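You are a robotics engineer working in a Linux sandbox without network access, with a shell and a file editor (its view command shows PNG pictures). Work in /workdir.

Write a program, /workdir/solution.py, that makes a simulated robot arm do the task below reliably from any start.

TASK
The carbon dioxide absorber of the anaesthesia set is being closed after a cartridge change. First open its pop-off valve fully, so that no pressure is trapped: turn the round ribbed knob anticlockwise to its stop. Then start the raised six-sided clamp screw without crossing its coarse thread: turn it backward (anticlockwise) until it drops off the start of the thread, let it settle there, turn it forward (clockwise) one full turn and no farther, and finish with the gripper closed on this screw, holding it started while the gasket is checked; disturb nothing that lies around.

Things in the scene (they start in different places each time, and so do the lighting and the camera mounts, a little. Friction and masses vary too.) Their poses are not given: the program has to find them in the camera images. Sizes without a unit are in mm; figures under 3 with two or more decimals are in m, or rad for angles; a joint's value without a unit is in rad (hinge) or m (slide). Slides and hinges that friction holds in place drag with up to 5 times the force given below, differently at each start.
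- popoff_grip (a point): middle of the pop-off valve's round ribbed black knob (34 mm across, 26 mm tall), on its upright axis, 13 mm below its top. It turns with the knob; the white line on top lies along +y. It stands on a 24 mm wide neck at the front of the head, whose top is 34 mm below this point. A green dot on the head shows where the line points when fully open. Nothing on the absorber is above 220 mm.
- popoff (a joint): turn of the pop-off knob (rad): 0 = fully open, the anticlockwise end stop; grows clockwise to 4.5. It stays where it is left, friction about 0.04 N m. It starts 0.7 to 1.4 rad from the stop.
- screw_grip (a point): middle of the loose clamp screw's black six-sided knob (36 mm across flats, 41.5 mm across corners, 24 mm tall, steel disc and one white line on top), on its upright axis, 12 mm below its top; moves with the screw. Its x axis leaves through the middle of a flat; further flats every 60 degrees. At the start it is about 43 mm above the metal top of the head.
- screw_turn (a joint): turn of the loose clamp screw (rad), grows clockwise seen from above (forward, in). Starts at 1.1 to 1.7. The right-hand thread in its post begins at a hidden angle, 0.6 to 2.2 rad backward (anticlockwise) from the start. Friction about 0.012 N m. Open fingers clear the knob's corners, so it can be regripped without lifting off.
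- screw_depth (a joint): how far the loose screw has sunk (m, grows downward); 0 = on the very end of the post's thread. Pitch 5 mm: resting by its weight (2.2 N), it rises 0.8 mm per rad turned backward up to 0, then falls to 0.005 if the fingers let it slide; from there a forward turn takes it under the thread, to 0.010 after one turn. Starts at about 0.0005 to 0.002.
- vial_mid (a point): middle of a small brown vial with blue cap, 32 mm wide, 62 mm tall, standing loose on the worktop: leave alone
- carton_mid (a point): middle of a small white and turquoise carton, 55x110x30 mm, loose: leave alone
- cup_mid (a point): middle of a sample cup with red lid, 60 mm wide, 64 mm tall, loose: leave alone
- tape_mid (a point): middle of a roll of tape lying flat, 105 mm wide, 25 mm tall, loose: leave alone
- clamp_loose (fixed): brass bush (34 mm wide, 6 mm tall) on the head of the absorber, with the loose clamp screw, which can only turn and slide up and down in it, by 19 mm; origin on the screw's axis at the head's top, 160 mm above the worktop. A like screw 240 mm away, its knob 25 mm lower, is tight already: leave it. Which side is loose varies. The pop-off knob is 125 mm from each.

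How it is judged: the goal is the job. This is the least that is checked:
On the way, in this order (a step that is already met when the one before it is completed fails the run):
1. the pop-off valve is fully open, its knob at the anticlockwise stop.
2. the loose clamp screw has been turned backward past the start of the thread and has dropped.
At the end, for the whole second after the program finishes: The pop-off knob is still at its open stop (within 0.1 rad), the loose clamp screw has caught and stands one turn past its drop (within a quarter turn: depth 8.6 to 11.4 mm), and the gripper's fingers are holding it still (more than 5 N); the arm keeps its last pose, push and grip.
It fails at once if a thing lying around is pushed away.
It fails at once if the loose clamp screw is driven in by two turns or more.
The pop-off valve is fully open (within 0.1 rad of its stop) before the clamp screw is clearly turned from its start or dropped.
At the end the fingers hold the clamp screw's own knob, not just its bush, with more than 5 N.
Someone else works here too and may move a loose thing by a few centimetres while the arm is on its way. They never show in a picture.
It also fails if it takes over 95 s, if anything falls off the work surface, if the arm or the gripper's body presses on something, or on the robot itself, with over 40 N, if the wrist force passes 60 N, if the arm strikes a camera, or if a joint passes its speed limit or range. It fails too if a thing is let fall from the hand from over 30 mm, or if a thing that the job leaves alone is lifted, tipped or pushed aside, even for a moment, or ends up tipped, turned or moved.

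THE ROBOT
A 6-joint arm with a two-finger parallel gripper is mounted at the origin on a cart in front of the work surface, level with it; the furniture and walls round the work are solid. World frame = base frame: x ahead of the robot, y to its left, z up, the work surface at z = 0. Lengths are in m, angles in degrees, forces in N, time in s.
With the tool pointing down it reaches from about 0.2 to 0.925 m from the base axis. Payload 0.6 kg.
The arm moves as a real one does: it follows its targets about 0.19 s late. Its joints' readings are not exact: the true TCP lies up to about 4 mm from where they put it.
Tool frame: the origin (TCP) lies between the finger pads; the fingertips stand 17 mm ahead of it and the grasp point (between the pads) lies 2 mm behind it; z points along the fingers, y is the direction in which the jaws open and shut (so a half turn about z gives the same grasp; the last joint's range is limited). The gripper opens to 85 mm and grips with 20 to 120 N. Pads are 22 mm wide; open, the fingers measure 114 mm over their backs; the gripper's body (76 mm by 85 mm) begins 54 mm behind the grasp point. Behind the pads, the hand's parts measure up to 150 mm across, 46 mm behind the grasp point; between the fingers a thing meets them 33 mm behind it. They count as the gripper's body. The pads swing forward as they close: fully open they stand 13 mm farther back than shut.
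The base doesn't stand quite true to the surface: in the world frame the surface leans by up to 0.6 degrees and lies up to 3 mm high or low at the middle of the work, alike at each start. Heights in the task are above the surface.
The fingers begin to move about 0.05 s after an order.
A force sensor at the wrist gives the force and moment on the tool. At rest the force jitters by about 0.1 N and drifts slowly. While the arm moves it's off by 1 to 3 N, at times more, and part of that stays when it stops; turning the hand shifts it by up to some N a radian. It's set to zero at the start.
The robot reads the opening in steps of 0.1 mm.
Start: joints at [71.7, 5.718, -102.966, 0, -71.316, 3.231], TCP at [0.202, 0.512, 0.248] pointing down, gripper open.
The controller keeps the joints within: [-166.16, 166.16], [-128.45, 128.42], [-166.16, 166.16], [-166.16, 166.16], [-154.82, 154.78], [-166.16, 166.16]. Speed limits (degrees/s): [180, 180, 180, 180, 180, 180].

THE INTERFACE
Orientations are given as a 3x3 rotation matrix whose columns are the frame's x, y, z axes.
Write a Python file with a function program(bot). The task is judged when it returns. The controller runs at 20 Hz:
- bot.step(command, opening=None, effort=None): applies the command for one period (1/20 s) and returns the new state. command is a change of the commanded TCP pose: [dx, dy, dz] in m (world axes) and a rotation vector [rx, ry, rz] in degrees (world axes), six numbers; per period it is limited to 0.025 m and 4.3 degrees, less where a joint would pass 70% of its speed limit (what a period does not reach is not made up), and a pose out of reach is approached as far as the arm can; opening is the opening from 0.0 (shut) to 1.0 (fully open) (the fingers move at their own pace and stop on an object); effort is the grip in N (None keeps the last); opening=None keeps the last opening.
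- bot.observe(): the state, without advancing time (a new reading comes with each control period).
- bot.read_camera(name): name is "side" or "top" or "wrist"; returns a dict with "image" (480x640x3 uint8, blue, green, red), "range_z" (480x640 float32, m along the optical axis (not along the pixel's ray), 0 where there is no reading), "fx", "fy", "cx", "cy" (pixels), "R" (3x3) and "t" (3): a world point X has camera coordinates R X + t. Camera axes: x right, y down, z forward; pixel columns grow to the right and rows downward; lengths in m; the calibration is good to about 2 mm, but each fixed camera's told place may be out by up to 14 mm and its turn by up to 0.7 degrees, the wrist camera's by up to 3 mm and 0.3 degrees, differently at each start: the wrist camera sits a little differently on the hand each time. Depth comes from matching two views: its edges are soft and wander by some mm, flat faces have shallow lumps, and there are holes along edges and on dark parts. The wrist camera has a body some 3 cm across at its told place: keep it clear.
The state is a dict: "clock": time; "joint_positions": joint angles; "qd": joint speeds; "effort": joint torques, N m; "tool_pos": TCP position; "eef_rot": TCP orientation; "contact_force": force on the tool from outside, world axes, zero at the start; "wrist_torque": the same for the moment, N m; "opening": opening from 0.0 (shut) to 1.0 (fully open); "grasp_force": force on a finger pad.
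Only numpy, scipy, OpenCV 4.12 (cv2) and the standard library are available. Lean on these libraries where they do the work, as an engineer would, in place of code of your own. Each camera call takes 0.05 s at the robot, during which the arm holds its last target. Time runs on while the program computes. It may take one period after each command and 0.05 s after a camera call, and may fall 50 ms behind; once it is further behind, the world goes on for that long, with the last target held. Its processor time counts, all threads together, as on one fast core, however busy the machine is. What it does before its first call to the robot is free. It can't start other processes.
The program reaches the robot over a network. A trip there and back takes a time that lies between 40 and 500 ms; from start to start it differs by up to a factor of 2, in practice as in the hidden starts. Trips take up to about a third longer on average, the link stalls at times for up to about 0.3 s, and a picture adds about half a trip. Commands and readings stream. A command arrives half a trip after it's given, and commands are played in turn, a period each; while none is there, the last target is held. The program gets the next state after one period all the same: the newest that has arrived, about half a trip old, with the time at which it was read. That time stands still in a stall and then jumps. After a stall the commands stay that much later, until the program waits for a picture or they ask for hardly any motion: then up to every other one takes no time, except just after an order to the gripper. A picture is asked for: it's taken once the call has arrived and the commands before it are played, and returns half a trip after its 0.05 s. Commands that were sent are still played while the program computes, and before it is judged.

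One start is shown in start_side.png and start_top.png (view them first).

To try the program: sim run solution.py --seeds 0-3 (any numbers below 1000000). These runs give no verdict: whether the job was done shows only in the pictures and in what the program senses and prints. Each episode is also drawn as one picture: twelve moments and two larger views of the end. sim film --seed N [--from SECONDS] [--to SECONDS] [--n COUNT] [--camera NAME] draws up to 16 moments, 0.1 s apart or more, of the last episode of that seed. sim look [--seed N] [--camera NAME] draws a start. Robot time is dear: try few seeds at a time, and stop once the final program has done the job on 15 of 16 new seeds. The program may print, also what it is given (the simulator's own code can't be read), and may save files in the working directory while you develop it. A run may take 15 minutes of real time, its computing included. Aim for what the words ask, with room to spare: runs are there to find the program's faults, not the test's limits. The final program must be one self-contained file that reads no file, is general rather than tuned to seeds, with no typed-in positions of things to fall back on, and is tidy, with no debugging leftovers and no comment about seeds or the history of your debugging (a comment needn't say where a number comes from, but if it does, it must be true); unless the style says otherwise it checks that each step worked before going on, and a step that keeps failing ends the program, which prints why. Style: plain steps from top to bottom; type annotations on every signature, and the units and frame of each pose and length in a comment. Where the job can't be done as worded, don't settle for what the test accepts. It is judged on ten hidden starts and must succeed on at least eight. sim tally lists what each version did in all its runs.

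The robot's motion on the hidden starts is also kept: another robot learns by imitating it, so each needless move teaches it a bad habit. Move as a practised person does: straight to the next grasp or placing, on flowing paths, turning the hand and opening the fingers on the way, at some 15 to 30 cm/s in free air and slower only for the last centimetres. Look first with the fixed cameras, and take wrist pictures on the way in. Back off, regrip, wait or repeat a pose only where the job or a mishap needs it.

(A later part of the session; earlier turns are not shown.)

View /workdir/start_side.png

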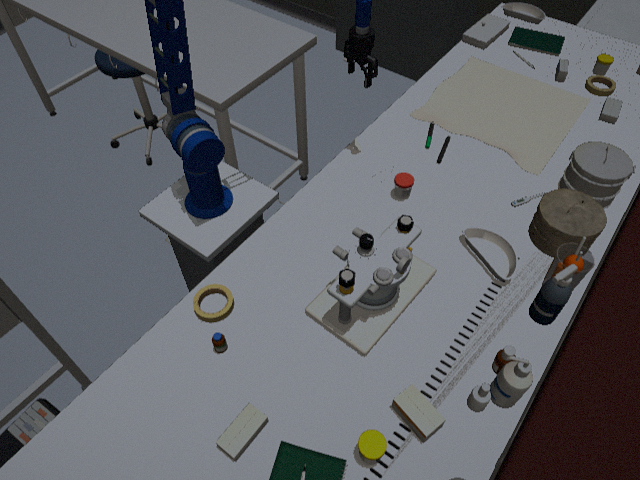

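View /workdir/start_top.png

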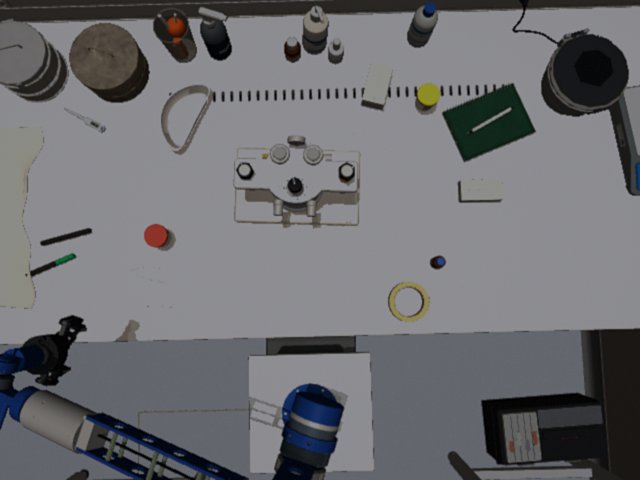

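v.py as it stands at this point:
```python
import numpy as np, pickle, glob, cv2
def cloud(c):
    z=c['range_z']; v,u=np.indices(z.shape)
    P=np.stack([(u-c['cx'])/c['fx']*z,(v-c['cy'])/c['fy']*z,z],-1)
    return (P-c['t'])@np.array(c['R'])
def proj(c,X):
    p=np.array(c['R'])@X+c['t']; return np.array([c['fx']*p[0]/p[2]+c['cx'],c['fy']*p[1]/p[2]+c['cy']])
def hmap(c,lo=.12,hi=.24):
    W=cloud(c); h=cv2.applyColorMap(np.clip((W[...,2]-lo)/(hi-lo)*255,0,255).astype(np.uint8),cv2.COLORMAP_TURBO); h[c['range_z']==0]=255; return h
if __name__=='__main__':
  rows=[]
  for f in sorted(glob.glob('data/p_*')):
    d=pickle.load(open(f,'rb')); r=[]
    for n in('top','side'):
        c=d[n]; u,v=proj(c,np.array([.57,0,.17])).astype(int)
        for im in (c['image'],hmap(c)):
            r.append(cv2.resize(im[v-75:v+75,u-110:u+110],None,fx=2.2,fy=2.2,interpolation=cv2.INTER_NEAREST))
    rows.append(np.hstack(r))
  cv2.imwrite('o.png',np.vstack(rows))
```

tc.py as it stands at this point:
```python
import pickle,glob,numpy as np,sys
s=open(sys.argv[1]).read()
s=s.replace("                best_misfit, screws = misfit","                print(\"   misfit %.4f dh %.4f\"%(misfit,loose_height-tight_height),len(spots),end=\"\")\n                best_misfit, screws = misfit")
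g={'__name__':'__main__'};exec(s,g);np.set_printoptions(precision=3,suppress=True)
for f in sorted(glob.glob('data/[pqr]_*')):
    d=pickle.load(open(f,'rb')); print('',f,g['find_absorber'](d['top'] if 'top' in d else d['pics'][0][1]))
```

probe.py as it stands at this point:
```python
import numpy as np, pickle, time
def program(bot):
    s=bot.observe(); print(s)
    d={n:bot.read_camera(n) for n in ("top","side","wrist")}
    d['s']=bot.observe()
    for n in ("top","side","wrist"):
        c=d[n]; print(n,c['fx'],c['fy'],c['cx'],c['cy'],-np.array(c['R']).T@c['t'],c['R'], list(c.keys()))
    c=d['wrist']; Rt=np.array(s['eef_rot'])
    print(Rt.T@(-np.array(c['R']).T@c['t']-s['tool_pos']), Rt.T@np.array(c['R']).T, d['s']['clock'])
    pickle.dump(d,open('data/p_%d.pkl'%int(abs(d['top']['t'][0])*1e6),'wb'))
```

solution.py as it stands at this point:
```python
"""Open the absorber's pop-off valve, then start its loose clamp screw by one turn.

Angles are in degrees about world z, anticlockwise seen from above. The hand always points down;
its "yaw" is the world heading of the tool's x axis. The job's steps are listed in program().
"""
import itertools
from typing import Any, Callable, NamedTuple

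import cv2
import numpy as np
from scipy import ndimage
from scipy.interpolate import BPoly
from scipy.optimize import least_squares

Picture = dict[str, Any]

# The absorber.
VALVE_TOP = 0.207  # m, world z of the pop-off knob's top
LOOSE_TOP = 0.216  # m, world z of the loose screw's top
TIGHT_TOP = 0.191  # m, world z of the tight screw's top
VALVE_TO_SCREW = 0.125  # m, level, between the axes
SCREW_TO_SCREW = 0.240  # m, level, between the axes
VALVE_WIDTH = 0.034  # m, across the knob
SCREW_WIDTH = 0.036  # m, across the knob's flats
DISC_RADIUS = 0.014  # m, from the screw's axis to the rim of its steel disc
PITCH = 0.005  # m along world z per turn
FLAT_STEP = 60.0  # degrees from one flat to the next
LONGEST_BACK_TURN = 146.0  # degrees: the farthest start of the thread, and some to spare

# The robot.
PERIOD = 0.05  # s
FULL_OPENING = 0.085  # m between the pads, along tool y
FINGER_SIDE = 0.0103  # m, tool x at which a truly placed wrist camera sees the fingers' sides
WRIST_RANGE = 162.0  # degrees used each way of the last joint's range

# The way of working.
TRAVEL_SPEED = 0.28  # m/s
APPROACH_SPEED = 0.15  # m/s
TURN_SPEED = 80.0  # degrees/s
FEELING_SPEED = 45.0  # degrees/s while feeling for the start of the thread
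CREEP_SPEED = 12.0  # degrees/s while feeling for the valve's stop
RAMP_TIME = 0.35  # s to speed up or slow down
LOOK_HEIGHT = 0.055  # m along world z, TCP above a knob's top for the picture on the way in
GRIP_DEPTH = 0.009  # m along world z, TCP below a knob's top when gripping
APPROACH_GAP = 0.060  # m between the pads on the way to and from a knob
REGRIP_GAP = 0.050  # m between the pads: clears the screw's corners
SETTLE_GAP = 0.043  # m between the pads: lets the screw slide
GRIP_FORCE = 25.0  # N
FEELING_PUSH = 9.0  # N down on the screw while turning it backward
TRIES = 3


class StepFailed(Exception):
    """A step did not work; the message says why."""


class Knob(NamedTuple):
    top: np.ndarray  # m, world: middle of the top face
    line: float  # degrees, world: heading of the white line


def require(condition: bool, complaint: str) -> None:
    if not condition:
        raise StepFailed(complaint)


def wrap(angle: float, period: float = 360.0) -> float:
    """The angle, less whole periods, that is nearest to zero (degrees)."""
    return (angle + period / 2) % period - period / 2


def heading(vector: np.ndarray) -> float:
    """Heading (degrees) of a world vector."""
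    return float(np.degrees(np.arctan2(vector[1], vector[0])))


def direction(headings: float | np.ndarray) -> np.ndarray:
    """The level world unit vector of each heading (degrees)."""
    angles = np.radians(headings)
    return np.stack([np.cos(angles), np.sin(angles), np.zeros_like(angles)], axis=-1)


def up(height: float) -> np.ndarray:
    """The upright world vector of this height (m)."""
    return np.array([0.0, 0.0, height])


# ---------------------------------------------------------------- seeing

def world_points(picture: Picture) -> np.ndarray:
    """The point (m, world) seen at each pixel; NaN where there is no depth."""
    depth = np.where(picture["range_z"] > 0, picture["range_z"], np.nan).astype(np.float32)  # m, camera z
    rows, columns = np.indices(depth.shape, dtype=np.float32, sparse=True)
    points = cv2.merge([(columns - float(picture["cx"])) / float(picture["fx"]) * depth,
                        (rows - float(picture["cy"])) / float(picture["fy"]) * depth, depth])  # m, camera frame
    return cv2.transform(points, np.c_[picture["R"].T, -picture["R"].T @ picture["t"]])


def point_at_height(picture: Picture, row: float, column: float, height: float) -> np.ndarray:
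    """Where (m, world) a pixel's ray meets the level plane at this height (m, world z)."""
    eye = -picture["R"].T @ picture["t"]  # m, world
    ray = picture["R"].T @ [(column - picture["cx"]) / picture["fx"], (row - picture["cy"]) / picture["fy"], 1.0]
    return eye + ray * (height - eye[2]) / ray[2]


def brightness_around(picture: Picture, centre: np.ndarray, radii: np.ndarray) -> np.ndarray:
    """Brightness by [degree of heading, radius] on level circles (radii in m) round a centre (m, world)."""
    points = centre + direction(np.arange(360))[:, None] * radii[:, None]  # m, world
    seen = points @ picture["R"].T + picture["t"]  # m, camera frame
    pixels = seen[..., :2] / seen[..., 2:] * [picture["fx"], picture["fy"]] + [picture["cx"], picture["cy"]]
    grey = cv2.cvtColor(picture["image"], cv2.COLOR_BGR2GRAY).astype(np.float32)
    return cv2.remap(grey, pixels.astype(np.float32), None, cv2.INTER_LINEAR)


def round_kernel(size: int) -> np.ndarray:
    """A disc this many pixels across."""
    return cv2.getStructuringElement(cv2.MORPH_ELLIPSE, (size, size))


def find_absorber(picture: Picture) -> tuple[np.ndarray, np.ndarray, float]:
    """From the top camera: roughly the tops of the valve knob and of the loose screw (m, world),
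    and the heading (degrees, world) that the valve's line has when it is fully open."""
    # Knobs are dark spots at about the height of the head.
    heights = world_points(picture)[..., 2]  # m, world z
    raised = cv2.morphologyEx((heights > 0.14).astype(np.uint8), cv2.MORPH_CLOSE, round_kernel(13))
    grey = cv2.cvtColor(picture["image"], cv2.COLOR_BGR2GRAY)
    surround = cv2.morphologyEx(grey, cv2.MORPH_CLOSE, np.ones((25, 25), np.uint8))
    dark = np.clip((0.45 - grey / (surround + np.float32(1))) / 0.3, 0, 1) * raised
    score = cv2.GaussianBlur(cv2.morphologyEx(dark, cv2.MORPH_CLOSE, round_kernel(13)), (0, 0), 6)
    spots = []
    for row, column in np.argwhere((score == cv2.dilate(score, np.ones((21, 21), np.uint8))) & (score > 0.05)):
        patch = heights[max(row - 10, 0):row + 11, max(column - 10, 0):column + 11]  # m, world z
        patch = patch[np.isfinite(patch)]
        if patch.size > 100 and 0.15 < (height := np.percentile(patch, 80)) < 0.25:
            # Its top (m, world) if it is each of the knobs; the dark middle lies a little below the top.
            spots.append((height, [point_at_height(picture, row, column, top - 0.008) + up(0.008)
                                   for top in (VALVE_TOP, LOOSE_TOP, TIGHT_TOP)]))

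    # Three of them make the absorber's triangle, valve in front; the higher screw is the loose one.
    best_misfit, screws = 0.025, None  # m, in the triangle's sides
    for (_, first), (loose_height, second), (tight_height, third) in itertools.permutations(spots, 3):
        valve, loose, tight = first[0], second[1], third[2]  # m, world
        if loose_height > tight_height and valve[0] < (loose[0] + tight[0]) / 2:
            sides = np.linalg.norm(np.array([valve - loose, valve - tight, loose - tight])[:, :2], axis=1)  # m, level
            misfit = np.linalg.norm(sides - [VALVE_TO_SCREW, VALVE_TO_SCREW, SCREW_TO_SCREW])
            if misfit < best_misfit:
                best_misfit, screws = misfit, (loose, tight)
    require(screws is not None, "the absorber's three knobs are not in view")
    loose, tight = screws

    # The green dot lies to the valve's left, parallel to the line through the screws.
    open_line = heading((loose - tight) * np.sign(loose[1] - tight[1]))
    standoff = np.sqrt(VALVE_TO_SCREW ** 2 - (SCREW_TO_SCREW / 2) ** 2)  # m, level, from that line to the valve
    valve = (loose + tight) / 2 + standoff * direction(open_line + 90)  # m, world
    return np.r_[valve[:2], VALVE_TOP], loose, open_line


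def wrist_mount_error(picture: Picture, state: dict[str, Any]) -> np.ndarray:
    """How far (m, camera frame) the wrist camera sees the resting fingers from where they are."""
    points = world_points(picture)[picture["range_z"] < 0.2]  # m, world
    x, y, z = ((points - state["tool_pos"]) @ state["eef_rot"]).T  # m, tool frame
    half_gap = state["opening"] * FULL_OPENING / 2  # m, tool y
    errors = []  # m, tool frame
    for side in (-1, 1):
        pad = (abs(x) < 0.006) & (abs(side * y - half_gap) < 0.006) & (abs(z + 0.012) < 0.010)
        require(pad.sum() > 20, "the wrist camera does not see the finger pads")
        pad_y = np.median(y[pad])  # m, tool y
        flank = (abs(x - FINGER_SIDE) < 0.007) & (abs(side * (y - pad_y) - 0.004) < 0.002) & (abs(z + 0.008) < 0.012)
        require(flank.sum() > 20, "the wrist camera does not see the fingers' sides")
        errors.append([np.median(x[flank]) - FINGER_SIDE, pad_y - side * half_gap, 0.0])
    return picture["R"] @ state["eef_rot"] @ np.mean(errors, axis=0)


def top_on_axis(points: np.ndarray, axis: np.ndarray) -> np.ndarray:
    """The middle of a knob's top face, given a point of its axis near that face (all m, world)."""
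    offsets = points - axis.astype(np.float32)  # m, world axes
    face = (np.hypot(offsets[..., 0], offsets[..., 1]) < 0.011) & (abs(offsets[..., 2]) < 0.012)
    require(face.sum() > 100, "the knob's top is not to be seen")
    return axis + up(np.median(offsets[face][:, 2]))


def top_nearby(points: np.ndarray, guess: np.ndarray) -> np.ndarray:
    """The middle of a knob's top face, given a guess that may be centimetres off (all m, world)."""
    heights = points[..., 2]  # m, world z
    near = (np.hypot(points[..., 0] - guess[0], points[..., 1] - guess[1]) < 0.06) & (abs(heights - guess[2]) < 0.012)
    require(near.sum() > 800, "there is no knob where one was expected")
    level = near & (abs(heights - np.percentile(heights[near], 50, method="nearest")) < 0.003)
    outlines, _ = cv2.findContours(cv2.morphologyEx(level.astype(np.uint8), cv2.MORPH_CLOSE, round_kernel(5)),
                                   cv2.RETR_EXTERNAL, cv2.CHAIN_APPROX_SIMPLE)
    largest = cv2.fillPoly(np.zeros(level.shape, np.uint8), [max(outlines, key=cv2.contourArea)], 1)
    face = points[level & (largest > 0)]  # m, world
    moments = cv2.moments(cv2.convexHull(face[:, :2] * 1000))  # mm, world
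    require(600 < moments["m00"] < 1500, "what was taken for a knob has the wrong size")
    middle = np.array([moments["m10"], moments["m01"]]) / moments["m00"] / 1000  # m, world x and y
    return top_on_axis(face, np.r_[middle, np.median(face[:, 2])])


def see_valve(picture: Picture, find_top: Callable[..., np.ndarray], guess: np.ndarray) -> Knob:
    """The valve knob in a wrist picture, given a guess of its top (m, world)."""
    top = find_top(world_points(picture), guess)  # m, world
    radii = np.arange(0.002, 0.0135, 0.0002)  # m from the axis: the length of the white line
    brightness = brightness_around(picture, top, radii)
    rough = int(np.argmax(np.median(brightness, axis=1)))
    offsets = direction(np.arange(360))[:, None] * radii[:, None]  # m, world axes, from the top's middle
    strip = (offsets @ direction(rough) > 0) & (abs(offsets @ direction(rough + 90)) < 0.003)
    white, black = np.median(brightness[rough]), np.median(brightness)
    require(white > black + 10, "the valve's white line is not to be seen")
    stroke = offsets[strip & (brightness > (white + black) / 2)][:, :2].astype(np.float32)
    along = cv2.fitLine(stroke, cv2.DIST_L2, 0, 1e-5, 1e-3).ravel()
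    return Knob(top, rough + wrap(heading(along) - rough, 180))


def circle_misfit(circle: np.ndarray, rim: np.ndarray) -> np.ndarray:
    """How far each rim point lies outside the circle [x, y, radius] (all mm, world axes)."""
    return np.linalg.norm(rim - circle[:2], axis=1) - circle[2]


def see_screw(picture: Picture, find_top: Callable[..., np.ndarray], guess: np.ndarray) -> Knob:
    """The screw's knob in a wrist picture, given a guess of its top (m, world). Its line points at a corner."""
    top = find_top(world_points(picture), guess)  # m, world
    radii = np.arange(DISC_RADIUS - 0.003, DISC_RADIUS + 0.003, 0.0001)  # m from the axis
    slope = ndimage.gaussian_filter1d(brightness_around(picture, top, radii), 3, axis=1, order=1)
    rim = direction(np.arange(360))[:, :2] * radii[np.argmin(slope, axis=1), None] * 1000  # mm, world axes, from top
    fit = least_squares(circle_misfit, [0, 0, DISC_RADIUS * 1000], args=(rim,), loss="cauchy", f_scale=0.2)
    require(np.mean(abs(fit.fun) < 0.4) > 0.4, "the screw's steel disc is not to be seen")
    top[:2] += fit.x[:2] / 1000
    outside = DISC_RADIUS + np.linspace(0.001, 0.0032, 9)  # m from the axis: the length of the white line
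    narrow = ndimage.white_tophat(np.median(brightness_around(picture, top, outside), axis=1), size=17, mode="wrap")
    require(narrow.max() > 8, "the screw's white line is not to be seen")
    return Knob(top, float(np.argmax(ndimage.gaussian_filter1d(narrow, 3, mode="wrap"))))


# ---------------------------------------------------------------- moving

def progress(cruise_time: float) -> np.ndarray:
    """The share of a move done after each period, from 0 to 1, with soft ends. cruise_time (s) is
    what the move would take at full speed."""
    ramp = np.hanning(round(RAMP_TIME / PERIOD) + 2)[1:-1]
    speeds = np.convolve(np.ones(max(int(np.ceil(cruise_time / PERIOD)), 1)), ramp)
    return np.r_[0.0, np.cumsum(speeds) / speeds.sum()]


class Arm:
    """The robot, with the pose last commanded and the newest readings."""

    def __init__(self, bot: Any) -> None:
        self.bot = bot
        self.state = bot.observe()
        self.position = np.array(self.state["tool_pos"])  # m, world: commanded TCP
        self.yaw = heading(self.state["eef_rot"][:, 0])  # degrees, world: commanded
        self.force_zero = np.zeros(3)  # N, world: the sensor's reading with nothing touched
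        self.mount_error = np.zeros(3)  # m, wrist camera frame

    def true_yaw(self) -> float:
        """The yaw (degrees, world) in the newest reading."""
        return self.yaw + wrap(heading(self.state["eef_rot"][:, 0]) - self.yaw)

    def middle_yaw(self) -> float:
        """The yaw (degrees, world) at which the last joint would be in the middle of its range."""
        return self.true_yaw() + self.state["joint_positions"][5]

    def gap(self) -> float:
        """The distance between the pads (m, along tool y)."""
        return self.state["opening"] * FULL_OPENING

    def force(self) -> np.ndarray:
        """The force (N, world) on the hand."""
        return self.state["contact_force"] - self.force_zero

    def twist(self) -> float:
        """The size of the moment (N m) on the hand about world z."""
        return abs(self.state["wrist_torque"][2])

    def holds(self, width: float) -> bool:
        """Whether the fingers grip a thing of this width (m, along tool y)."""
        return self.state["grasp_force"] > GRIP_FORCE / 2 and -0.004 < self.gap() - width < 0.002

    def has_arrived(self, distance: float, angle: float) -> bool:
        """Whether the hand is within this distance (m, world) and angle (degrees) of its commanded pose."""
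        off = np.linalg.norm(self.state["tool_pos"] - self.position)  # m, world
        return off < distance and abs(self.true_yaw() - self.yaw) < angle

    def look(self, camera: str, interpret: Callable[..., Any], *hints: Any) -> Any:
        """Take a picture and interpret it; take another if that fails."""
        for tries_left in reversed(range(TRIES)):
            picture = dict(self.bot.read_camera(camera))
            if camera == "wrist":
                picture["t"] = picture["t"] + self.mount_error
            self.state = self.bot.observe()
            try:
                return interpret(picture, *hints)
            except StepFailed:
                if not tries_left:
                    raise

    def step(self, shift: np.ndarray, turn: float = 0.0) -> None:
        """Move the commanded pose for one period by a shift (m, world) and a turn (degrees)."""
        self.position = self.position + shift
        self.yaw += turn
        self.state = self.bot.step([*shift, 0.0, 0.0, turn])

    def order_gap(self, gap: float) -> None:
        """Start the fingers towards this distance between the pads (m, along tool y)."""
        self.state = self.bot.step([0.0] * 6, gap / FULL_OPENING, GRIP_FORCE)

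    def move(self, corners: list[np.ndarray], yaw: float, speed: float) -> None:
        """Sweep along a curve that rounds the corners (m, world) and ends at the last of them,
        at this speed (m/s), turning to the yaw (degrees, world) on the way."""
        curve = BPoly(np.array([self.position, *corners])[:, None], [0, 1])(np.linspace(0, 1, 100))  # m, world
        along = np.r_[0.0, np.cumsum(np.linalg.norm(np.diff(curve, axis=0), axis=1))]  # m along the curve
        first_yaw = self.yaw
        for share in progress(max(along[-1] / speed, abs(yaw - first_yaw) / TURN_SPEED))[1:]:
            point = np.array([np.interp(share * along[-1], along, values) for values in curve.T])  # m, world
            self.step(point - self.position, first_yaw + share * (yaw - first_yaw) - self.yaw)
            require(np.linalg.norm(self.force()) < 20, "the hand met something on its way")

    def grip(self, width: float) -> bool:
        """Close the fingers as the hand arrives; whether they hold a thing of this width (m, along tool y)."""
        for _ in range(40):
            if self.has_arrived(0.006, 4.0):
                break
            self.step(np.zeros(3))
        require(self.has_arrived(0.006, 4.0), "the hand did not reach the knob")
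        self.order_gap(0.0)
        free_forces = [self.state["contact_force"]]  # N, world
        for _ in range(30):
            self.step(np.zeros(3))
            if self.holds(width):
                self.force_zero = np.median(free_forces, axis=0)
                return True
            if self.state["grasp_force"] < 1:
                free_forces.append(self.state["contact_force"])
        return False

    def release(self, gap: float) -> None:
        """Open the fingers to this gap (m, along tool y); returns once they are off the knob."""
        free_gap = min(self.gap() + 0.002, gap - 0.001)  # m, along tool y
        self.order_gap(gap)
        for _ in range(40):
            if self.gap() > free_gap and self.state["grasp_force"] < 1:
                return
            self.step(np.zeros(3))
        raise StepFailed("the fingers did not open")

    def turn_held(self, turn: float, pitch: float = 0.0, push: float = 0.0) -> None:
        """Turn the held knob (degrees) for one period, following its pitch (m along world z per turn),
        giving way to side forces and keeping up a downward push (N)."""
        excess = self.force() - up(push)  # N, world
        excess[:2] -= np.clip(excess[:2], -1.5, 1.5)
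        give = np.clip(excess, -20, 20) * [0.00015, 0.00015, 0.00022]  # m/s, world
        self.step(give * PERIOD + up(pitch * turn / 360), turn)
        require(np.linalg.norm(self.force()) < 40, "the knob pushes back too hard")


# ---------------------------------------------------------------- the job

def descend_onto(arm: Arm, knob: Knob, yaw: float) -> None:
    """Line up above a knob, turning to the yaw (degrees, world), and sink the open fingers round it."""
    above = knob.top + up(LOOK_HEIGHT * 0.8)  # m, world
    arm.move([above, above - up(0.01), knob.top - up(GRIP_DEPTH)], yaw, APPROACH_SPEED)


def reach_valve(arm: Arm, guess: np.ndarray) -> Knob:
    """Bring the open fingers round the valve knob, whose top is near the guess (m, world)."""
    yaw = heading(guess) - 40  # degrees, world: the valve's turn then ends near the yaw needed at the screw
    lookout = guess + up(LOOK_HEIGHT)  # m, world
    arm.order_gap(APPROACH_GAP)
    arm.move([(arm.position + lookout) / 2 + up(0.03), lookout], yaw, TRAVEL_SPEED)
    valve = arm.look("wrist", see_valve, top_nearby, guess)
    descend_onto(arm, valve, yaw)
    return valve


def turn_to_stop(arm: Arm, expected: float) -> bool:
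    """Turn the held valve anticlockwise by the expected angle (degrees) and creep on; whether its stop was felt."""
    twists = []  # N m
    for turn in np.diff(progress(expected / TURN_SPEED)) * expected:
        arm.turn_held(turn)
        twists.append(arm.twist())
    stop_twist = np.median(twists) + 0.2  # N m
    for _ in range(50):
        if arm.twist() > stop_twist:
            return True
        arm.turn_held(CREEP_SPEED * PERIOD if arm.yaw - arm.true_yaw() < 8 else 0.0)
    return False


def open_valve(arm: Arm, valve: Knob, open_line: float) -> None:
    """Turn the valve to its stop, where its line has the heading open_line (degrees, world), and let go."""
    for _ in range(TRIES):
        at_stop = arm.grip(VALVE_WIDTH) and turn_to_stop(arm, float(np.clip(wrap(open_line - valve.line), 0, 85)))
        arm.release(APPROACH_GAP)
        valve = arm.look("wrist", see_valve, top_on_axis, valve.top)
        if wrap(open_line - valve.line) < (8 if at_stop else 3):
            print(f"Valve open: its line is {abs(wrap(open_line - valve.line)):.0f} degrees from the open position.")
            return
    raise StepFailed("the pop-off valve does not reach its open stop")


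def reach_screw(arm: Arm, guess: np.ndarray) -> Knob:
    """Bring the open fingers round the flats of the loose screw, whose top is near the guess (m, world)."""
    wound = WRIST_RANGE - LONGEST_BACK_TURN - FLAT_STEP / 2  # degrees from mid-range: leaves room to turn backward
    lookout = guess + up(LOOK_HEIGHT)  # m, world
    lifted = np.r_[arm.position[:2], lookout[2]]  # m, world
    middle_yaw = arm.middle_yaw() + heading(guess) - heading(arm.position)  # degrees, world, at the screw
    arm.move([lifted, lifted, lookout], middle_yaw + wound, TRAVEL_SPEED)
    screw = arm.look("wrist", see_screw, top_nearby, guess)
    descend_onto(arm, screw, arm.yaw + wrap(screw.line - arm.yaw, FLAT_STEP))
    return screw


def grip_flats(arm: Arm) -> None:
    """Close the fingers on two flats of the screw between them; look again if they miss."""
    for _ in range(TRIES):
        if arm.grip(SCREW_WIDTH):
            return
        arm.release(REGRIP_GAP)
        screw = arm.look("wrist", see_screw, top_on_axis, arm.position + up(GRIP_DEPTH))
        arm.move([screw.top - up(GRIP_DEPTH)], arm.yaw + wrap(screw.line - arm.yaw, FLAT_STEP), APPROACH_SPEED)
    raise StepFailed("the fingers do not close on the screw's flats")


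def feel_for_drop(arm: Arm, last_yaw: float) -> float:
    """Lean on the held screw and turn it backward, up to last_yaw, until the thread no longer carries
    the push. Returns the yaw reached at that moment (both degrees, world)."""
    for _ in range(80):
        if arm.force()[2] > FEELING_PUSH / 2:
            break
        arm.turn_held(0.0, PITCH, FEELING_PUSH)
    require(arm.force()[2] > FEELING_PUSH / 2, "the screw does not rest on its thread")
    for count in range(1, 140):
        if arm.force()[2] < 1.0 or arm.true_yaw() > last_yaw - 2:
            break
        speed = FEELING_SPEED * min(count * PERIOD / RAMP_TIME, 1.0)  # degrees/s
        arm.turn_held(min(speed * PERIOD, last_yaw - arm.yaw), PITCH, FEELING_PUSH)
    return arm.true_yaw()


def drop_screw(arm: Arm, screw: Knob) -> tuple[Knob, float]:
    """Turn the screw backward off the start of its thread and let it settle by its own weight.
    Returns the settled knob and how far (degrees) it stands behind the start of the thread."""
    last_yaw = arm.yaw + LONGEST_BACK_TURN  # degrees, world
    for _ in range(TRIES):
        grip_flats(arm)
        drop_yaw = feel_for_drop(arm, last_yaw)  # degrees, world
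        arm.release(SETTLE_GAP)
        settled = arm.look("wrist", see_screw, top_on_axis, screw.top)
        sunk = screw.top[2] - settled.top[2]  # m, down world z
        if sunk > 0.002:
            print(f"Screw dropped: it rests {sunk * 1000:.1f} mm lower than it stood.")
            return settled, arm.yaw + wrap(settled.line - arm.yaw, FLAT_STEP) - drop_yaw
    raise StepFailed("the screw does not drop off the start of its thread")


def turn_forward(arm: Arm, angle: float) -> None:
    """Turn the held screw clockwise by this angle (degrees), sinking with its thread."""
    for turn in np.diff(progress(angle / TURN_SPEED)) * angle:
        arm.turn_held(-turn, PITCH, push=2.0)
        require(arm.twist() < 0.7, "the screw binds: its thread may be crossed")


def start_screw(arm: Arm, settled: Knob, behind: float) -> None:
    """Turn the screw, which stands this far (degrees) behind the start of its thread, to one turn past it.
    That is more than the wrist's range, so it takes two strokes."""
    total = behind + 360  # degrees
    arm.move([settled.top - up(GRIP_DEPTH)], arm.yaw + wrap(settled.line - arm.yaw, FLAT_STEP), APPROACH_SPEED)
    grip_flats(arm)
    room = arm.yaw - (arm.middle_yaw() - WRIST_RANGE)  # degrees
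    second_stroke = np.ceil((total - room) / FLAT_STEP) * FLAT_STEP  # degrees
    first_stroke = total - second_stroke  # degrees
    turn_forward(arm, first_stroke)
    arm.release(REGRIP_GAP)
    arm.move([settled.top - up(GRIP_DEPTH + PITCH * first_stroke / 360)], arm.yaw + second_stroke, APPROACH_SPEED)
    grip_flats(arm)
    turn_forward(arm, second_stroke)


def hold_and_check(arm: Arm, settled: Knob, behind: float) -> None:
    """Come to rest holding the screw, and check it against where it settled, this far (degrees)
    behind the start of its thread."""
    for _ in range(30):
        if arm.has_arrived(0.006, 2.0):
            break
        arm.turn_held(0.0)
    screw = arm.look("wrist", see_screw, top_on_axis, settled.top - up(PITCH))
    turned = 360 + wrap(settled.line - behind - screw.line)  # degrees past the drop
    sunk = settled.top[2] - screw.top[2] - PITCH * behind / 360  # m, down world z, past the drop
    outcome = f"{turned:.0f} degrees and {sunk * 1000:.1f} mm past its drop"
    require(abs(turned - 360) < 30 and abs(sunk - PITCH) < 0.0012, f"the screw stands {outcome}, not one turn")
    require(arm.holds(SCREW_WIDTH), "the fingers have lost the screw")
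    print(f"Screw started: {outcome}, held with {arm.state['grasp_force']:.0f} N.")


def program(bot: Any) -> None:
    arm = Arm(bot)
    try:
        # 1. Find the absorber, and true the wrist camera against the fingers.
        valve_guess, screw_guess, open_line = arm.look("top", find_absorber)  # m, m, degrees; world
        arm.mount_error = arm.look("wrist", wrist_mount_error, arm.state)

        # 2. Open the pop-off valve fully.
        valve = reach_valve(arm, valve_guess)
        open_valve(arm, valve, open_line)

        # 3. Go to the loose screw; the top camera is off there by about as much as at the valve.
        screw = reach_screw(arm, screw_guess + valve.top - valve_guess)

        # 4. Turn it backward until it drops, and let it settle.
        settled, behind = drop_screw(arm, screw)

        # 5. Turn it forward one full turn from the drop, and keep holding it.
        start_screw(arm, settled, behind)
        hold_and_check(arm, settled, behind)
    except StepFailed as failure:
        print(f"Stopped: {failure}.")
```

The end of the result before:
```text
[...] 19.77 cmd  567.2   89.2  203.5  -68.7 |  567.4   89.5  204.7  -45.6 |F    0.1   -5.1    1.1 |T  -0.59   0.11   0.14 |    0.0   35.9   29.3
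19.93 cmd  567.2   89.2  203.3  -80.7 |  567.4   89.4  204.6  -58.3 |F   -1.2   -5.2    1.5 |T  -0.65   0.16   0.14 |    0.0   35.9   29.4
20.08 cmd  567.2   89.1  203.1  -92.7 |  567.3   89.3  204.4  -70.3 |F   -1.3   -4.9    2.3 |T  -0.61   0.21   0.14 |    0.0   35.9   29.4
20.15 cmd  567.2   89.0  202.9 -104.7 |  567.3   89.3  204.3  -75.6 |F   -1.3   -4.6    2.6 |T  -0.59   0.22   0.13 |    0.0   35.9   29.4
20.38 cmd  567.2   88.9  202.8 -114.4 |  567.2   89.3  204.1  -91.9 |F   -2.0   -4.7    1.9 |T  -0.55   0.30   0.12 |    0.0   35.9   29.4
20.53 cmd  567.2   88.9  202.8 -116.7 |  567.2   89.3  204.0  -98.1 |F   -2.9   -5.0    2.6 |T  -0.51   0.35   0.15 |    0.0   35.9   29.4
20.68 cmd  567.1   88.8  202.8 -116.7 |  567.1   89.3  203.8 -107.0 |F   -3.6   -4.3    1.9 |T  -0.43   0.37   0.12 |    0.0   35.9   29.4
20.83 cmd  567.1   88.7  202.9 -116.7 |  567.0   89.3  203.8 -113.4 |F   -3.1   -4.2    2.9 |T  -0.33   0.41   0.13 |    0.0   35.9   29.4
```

```bash
cd /workdir; python3 - <<'E'
s=open('solution.py').read()
def rep(a,b):
    global s
    assert s.count(a)==1,a
    s=s.replace(a,b)
a=s.index("    spots = []\n"); b=s.index("    # The green dot lies")
s=s[:a]+'''    spots = []
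    for row, column in np.argwhere((score == cv2.dilate(score, np.ones((21, 21), np.uint8))) & (score > 0.05)):
        patch = heights[max(row - 10, 0):row + 11, max(column - 10, 0):column + 11]  # m, world z
        patch = patch[np.isfinite(patch)]
        if patch.size > 100 and 0.15 < (height := np.percentile(patch, 80)) < 0.25:
            middle = point_at_height(picture, row, column, height - 0.008)  # m, world: dark below the top too
            spots.append((score[row, column], middle + up(0.008)))
    return spots


def find_absorber(picture: Picture) -> tuple[np.ndarray, np.ndarray, float]:
    """From the top camera: roughly the tops of the valve knob and of the loose screw (m, world),
    and the heading (degrees, world) that the valve's line has when it is fully open."""
    # Take the darkest three spots that make the absorber's triangle: valve in front, loose screw raised.
    best_score, screws = 0.0, None
    for triple in itertools.permutations(dark_spots(picture), 3):
        darkness, (valve, loose, tight) = zip(*triple)  # tops in m, world
        if 0.005 < loose[2] - tight[2] < 0.045 and valve[0] < (loose[0] + tight[0]) / 2:
            sides = np.linalg.norm(np.array([valve - loose, valve - tight, loose - tight])[:, :2], axis=1)  # m, level
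            misfit = np.linalg.norm(sides - [VALVE_TO_SCREW, VALVE_TO_SCREW, SCREW_TO_SCREW])  # m, level
            score = np.prod(darkness) * (1 - misfit / 0.03)
            if score > best_score:
                best_score, screws = score, (loose, tight)
    require(screws is not None, "the absorber's three knobs are not in view")
    loose, tight = screws

'''+s[b:]
a=s.index("def find_absorber"); b=s.index("    heights = world_points(picture)[..., 2]")
s=s[:a]+'''def dark_spots(picture: Picture) -> list[tuple[float, np.ndarray]]:
    """From the top camera: the darkness and the top (m, world) of each dark spot at a knob's height."""
'''+s[b:]
rep("np.r_[valve[:2], VALVE_TOP], loose, open_line","np.r_[valve[:2], VALVE_TOP], np.r_[loose[:2], LOOSE_TOP], open_line")
rep("TIGHT_TOP = 0.191  # m, world z of the tight screw's top\n","")
rep("GRIP_DEPTH = 0.009","GRIP_DEPTH = 0.011")
rep("PERIOD = 0.05  # s\n","PERIOD = 0.05  # s\nARM_LAG = 3  # periods by which the arm follows an order later than the fingers do\n")
rep("    arm.order_gap(APPROACH_GAP)\n    arm.move([(arm","    arm.move([(arm")
rep("    descend_onto(arm, valve, yaw)\n","    arm.order_gap(APPROACH_GAP)\n    descend_onto(arm, valve, yaw)\n")
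rep('''"""Open the fingers to this gap (m, along tool y); returns once they are off the knob."""
''','''"""As the hand comes to rest, open the fingers to this gap (m, along tool y), off the knob."""
        for _ in range(ARM_LAG):
            self.step(np.zeros(3))
''')
a=s.index("    for count in range(1, 140):"); b=s.index("def drop_screw")
s=s[:a]+'''    yaws, loads = [], []  # degrees, world; N up on the hand
    for count in range(1, 140):
        speed = FEELING_SPEED * min(count * PERIOD / RAMP_TIME, 1.0)  # degrees/s
        arm.turn_held(min(speed * PERIOD, last_yaw - arm.yaw), PITCH, FEELING_PUSH)
        yaws.append(arm.true_yaw())
        loads.append(arm.force()[2])
        if loads[-1] < max(loads) / 4 or yaws[-1] > last_yaw - 2:
            break
    steepest_fall = np.argmin(ndimage.gaussian_filter1d(loads, 1, order=1, mode="nearest"))
    return yaws[steepest_fall]


'''+s[b:]
open('solution.py','w').write(s)
E
cat > probe.py <<'E'
import pickle
def program(bot):
    d={'top':bot.read_camera('top')}
    pickle.dump(d,open('data/p_%d.pkl'%int(abs(d['top']['t'][0])*1e7),'wb'))
E
sim run probe.py --seeds 10-25 | tail -1
cat > tc.py <<'E'
import pickle,glob,numpy as np,sys,cv2,time
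from v import proj
s=open('solution.py').read()
s=s.replace("            if score > best_score:","            if score>0: L.append((round(float(score),4),round(float(misfit),4),round(float(loose[2]-tight[2]),4),np.round(darkness,2)))\n            if score > best_score:")
g={'__name__':'__main__'};exec(s,g);np.set_printoptions(precision=3,suppress=True);T=[]
for f in sorted(glob.glob('data/'+sys.argv[1])):
    d=pickle.load(open(f,'rb')); c=d['top'] if 'top' in d else d['pics'][0][1]; g['L']=[]; t=time.time(); r=g['find_absorber'](c); print(f,'%.3f'%(time.time()-t),round(r[2]),sorted(g['L'],key=lambda x:-x[0])[:2])
    im=c['image'].copy()
    for p,col in zip(r[:2],((0,255,0),(0,0,255))): cv2.circle(im,tuple(proj(c,p).round().astype(int)),2,col,-1)
    u,v=proj(c,r[0]).astype(int); T.append(cv2.resize(im[v-65:v+35,u-80:u+80],None,fx=2,fy=2))
while len(T)%5: T.append(T[0]*0)
cv2.imwrite('o.png',np.vstack([np.hstack(T[i:i+5]) for i in range(0,len(T),5)]))
E
python3 tc.py '[pqr]_*'
```

View /workdir/o.png

```text
16 run
data/p_105744.pkl 0.022 104 [(0.1323, 0.0024, 0.0227, array([0.54, 0.53, 0.5 ], dtype=float32))]
data/p_130330.pkl 0.016 71 [(0.1368, 0.0015, 0.0236, array([0.51, 0.51, 0.55], dtype=float32))]
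data/p_145346.pkl 0.016 83 [(0.0859, 0.007, 0.0257, array([0.52, 0.42, 0.51], dtype=float32))]
data/p_146486.pkl 0.014 76 [(0.0851, 0.0055, 0.0238, array([0.48, 0.54, 0.4 ], dtype=float32))]
data/p_147253.pkl 0.018 96 [(0.1185, 0.0019, 0.0235, array([0.5 , 0.48, 0.53], dtype=float32)), (0.0053, 0.0158, 0.0318, array([0.52, 0.1 , 0.22], dtype=float32))]
data/p_148104.pkl 0.015 73 [(0.1105, 0.0091, 0.0294, array([0.51, 0.58, 0.54], dtype=float32))]
data/p_151359.pkl 0.015 80 [(0.0374, 0.0072, 0.0176, array([0.44, 0.33, 0.34], dtype=float32))]
data/p_156906.pkl 0.014 90 [(0.0643, 0.0077, 0.0256, array([0.54, 0.4 , 0.4 ], dtype=float32))]
data/p_182005.pkl 0.020 76 [(0.1077, 0.0015, 0.0225, array([0.49, 0.46, 0.5 ], dtype=float32))]
data/p_218104.pkl 0.041 73 [(0.0295, 0.0037, 0.0278, array([0.38, 0.25, 0.35], dtype=float32))]
data/p_3210.pkl 0.014 108 [(0.1447, 0.0043, 0.0221, array([0.55, 0.56, 0.55], dtype=float32))]
data/p_353430.pkl 0.016 91 [(0.1172, 0.0009, 0.0192, array([0.51, 0.49, 0.49], dtype=float32))]
data/p_413380.pkl 0.014 85 [(0.0336, 0.0039, 0.0254, array([0.41, 0.31, 0.3 ], dtype=float32))]
data/p_4209.pkl 0.015 70 [(0.1654, 0.0016, 0.018, array([0.55, 0.57, 0.56], dtype=float32))]
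data/p_473925.pkl 0.013 74 [(0.122, 0.004, 0.0163, array([0.51, 0.52, 0.53], dtype=float32))]
data/p_48087.pkl 0.016 71 [(0.0106, 0.0061, 0.0251, array([0.33, 0.27, 0.15], dtype=float32))]
data/p_56711.pkl 0.015 74 [(0.0384, 0.0127, 0.0308, array([0.44, 0.32, 0.48], dtype=float32))]
data/p_6571.pkl 0.024 74 [(0.1535, 0.0044, 0.0228, array([0.56, 0.58, 0.55], dtype=float32))]
data/p_91666.pkl 0.013 84 [(0.0659, 0.0034, 0.0287, array([0.48, 0.4 , 0.39], dtype=float32))]
data/q_11978.pkl 0.016 93 [(0.0751, 0.0101, 0.022, array([0.53, 0.47, 0.45], dtype=float32))]
data/q_2544.pkl 0.015 82 [(0.0545, 0.0099, 0.0223, array([0.5 , 0.34, 0.48], dtype=float32))]
data/r_25447.pkl 0.015 82 [(0.0545, 0.0099, 0.0223, array([0.5 , 0.34, 0.48], dtype=float32))]
data/r_346523.pkl 0.013 85 [(0.0211, 0.0047, 0.0165, array([0.35, 0.29, 0.25], dtype=float32))]
data/r_65716.pkl 0.022 74 [(0.1535, 0.0044, 0.0228, array([0.56, 0.58, 0.55], dtype=float32))]
```

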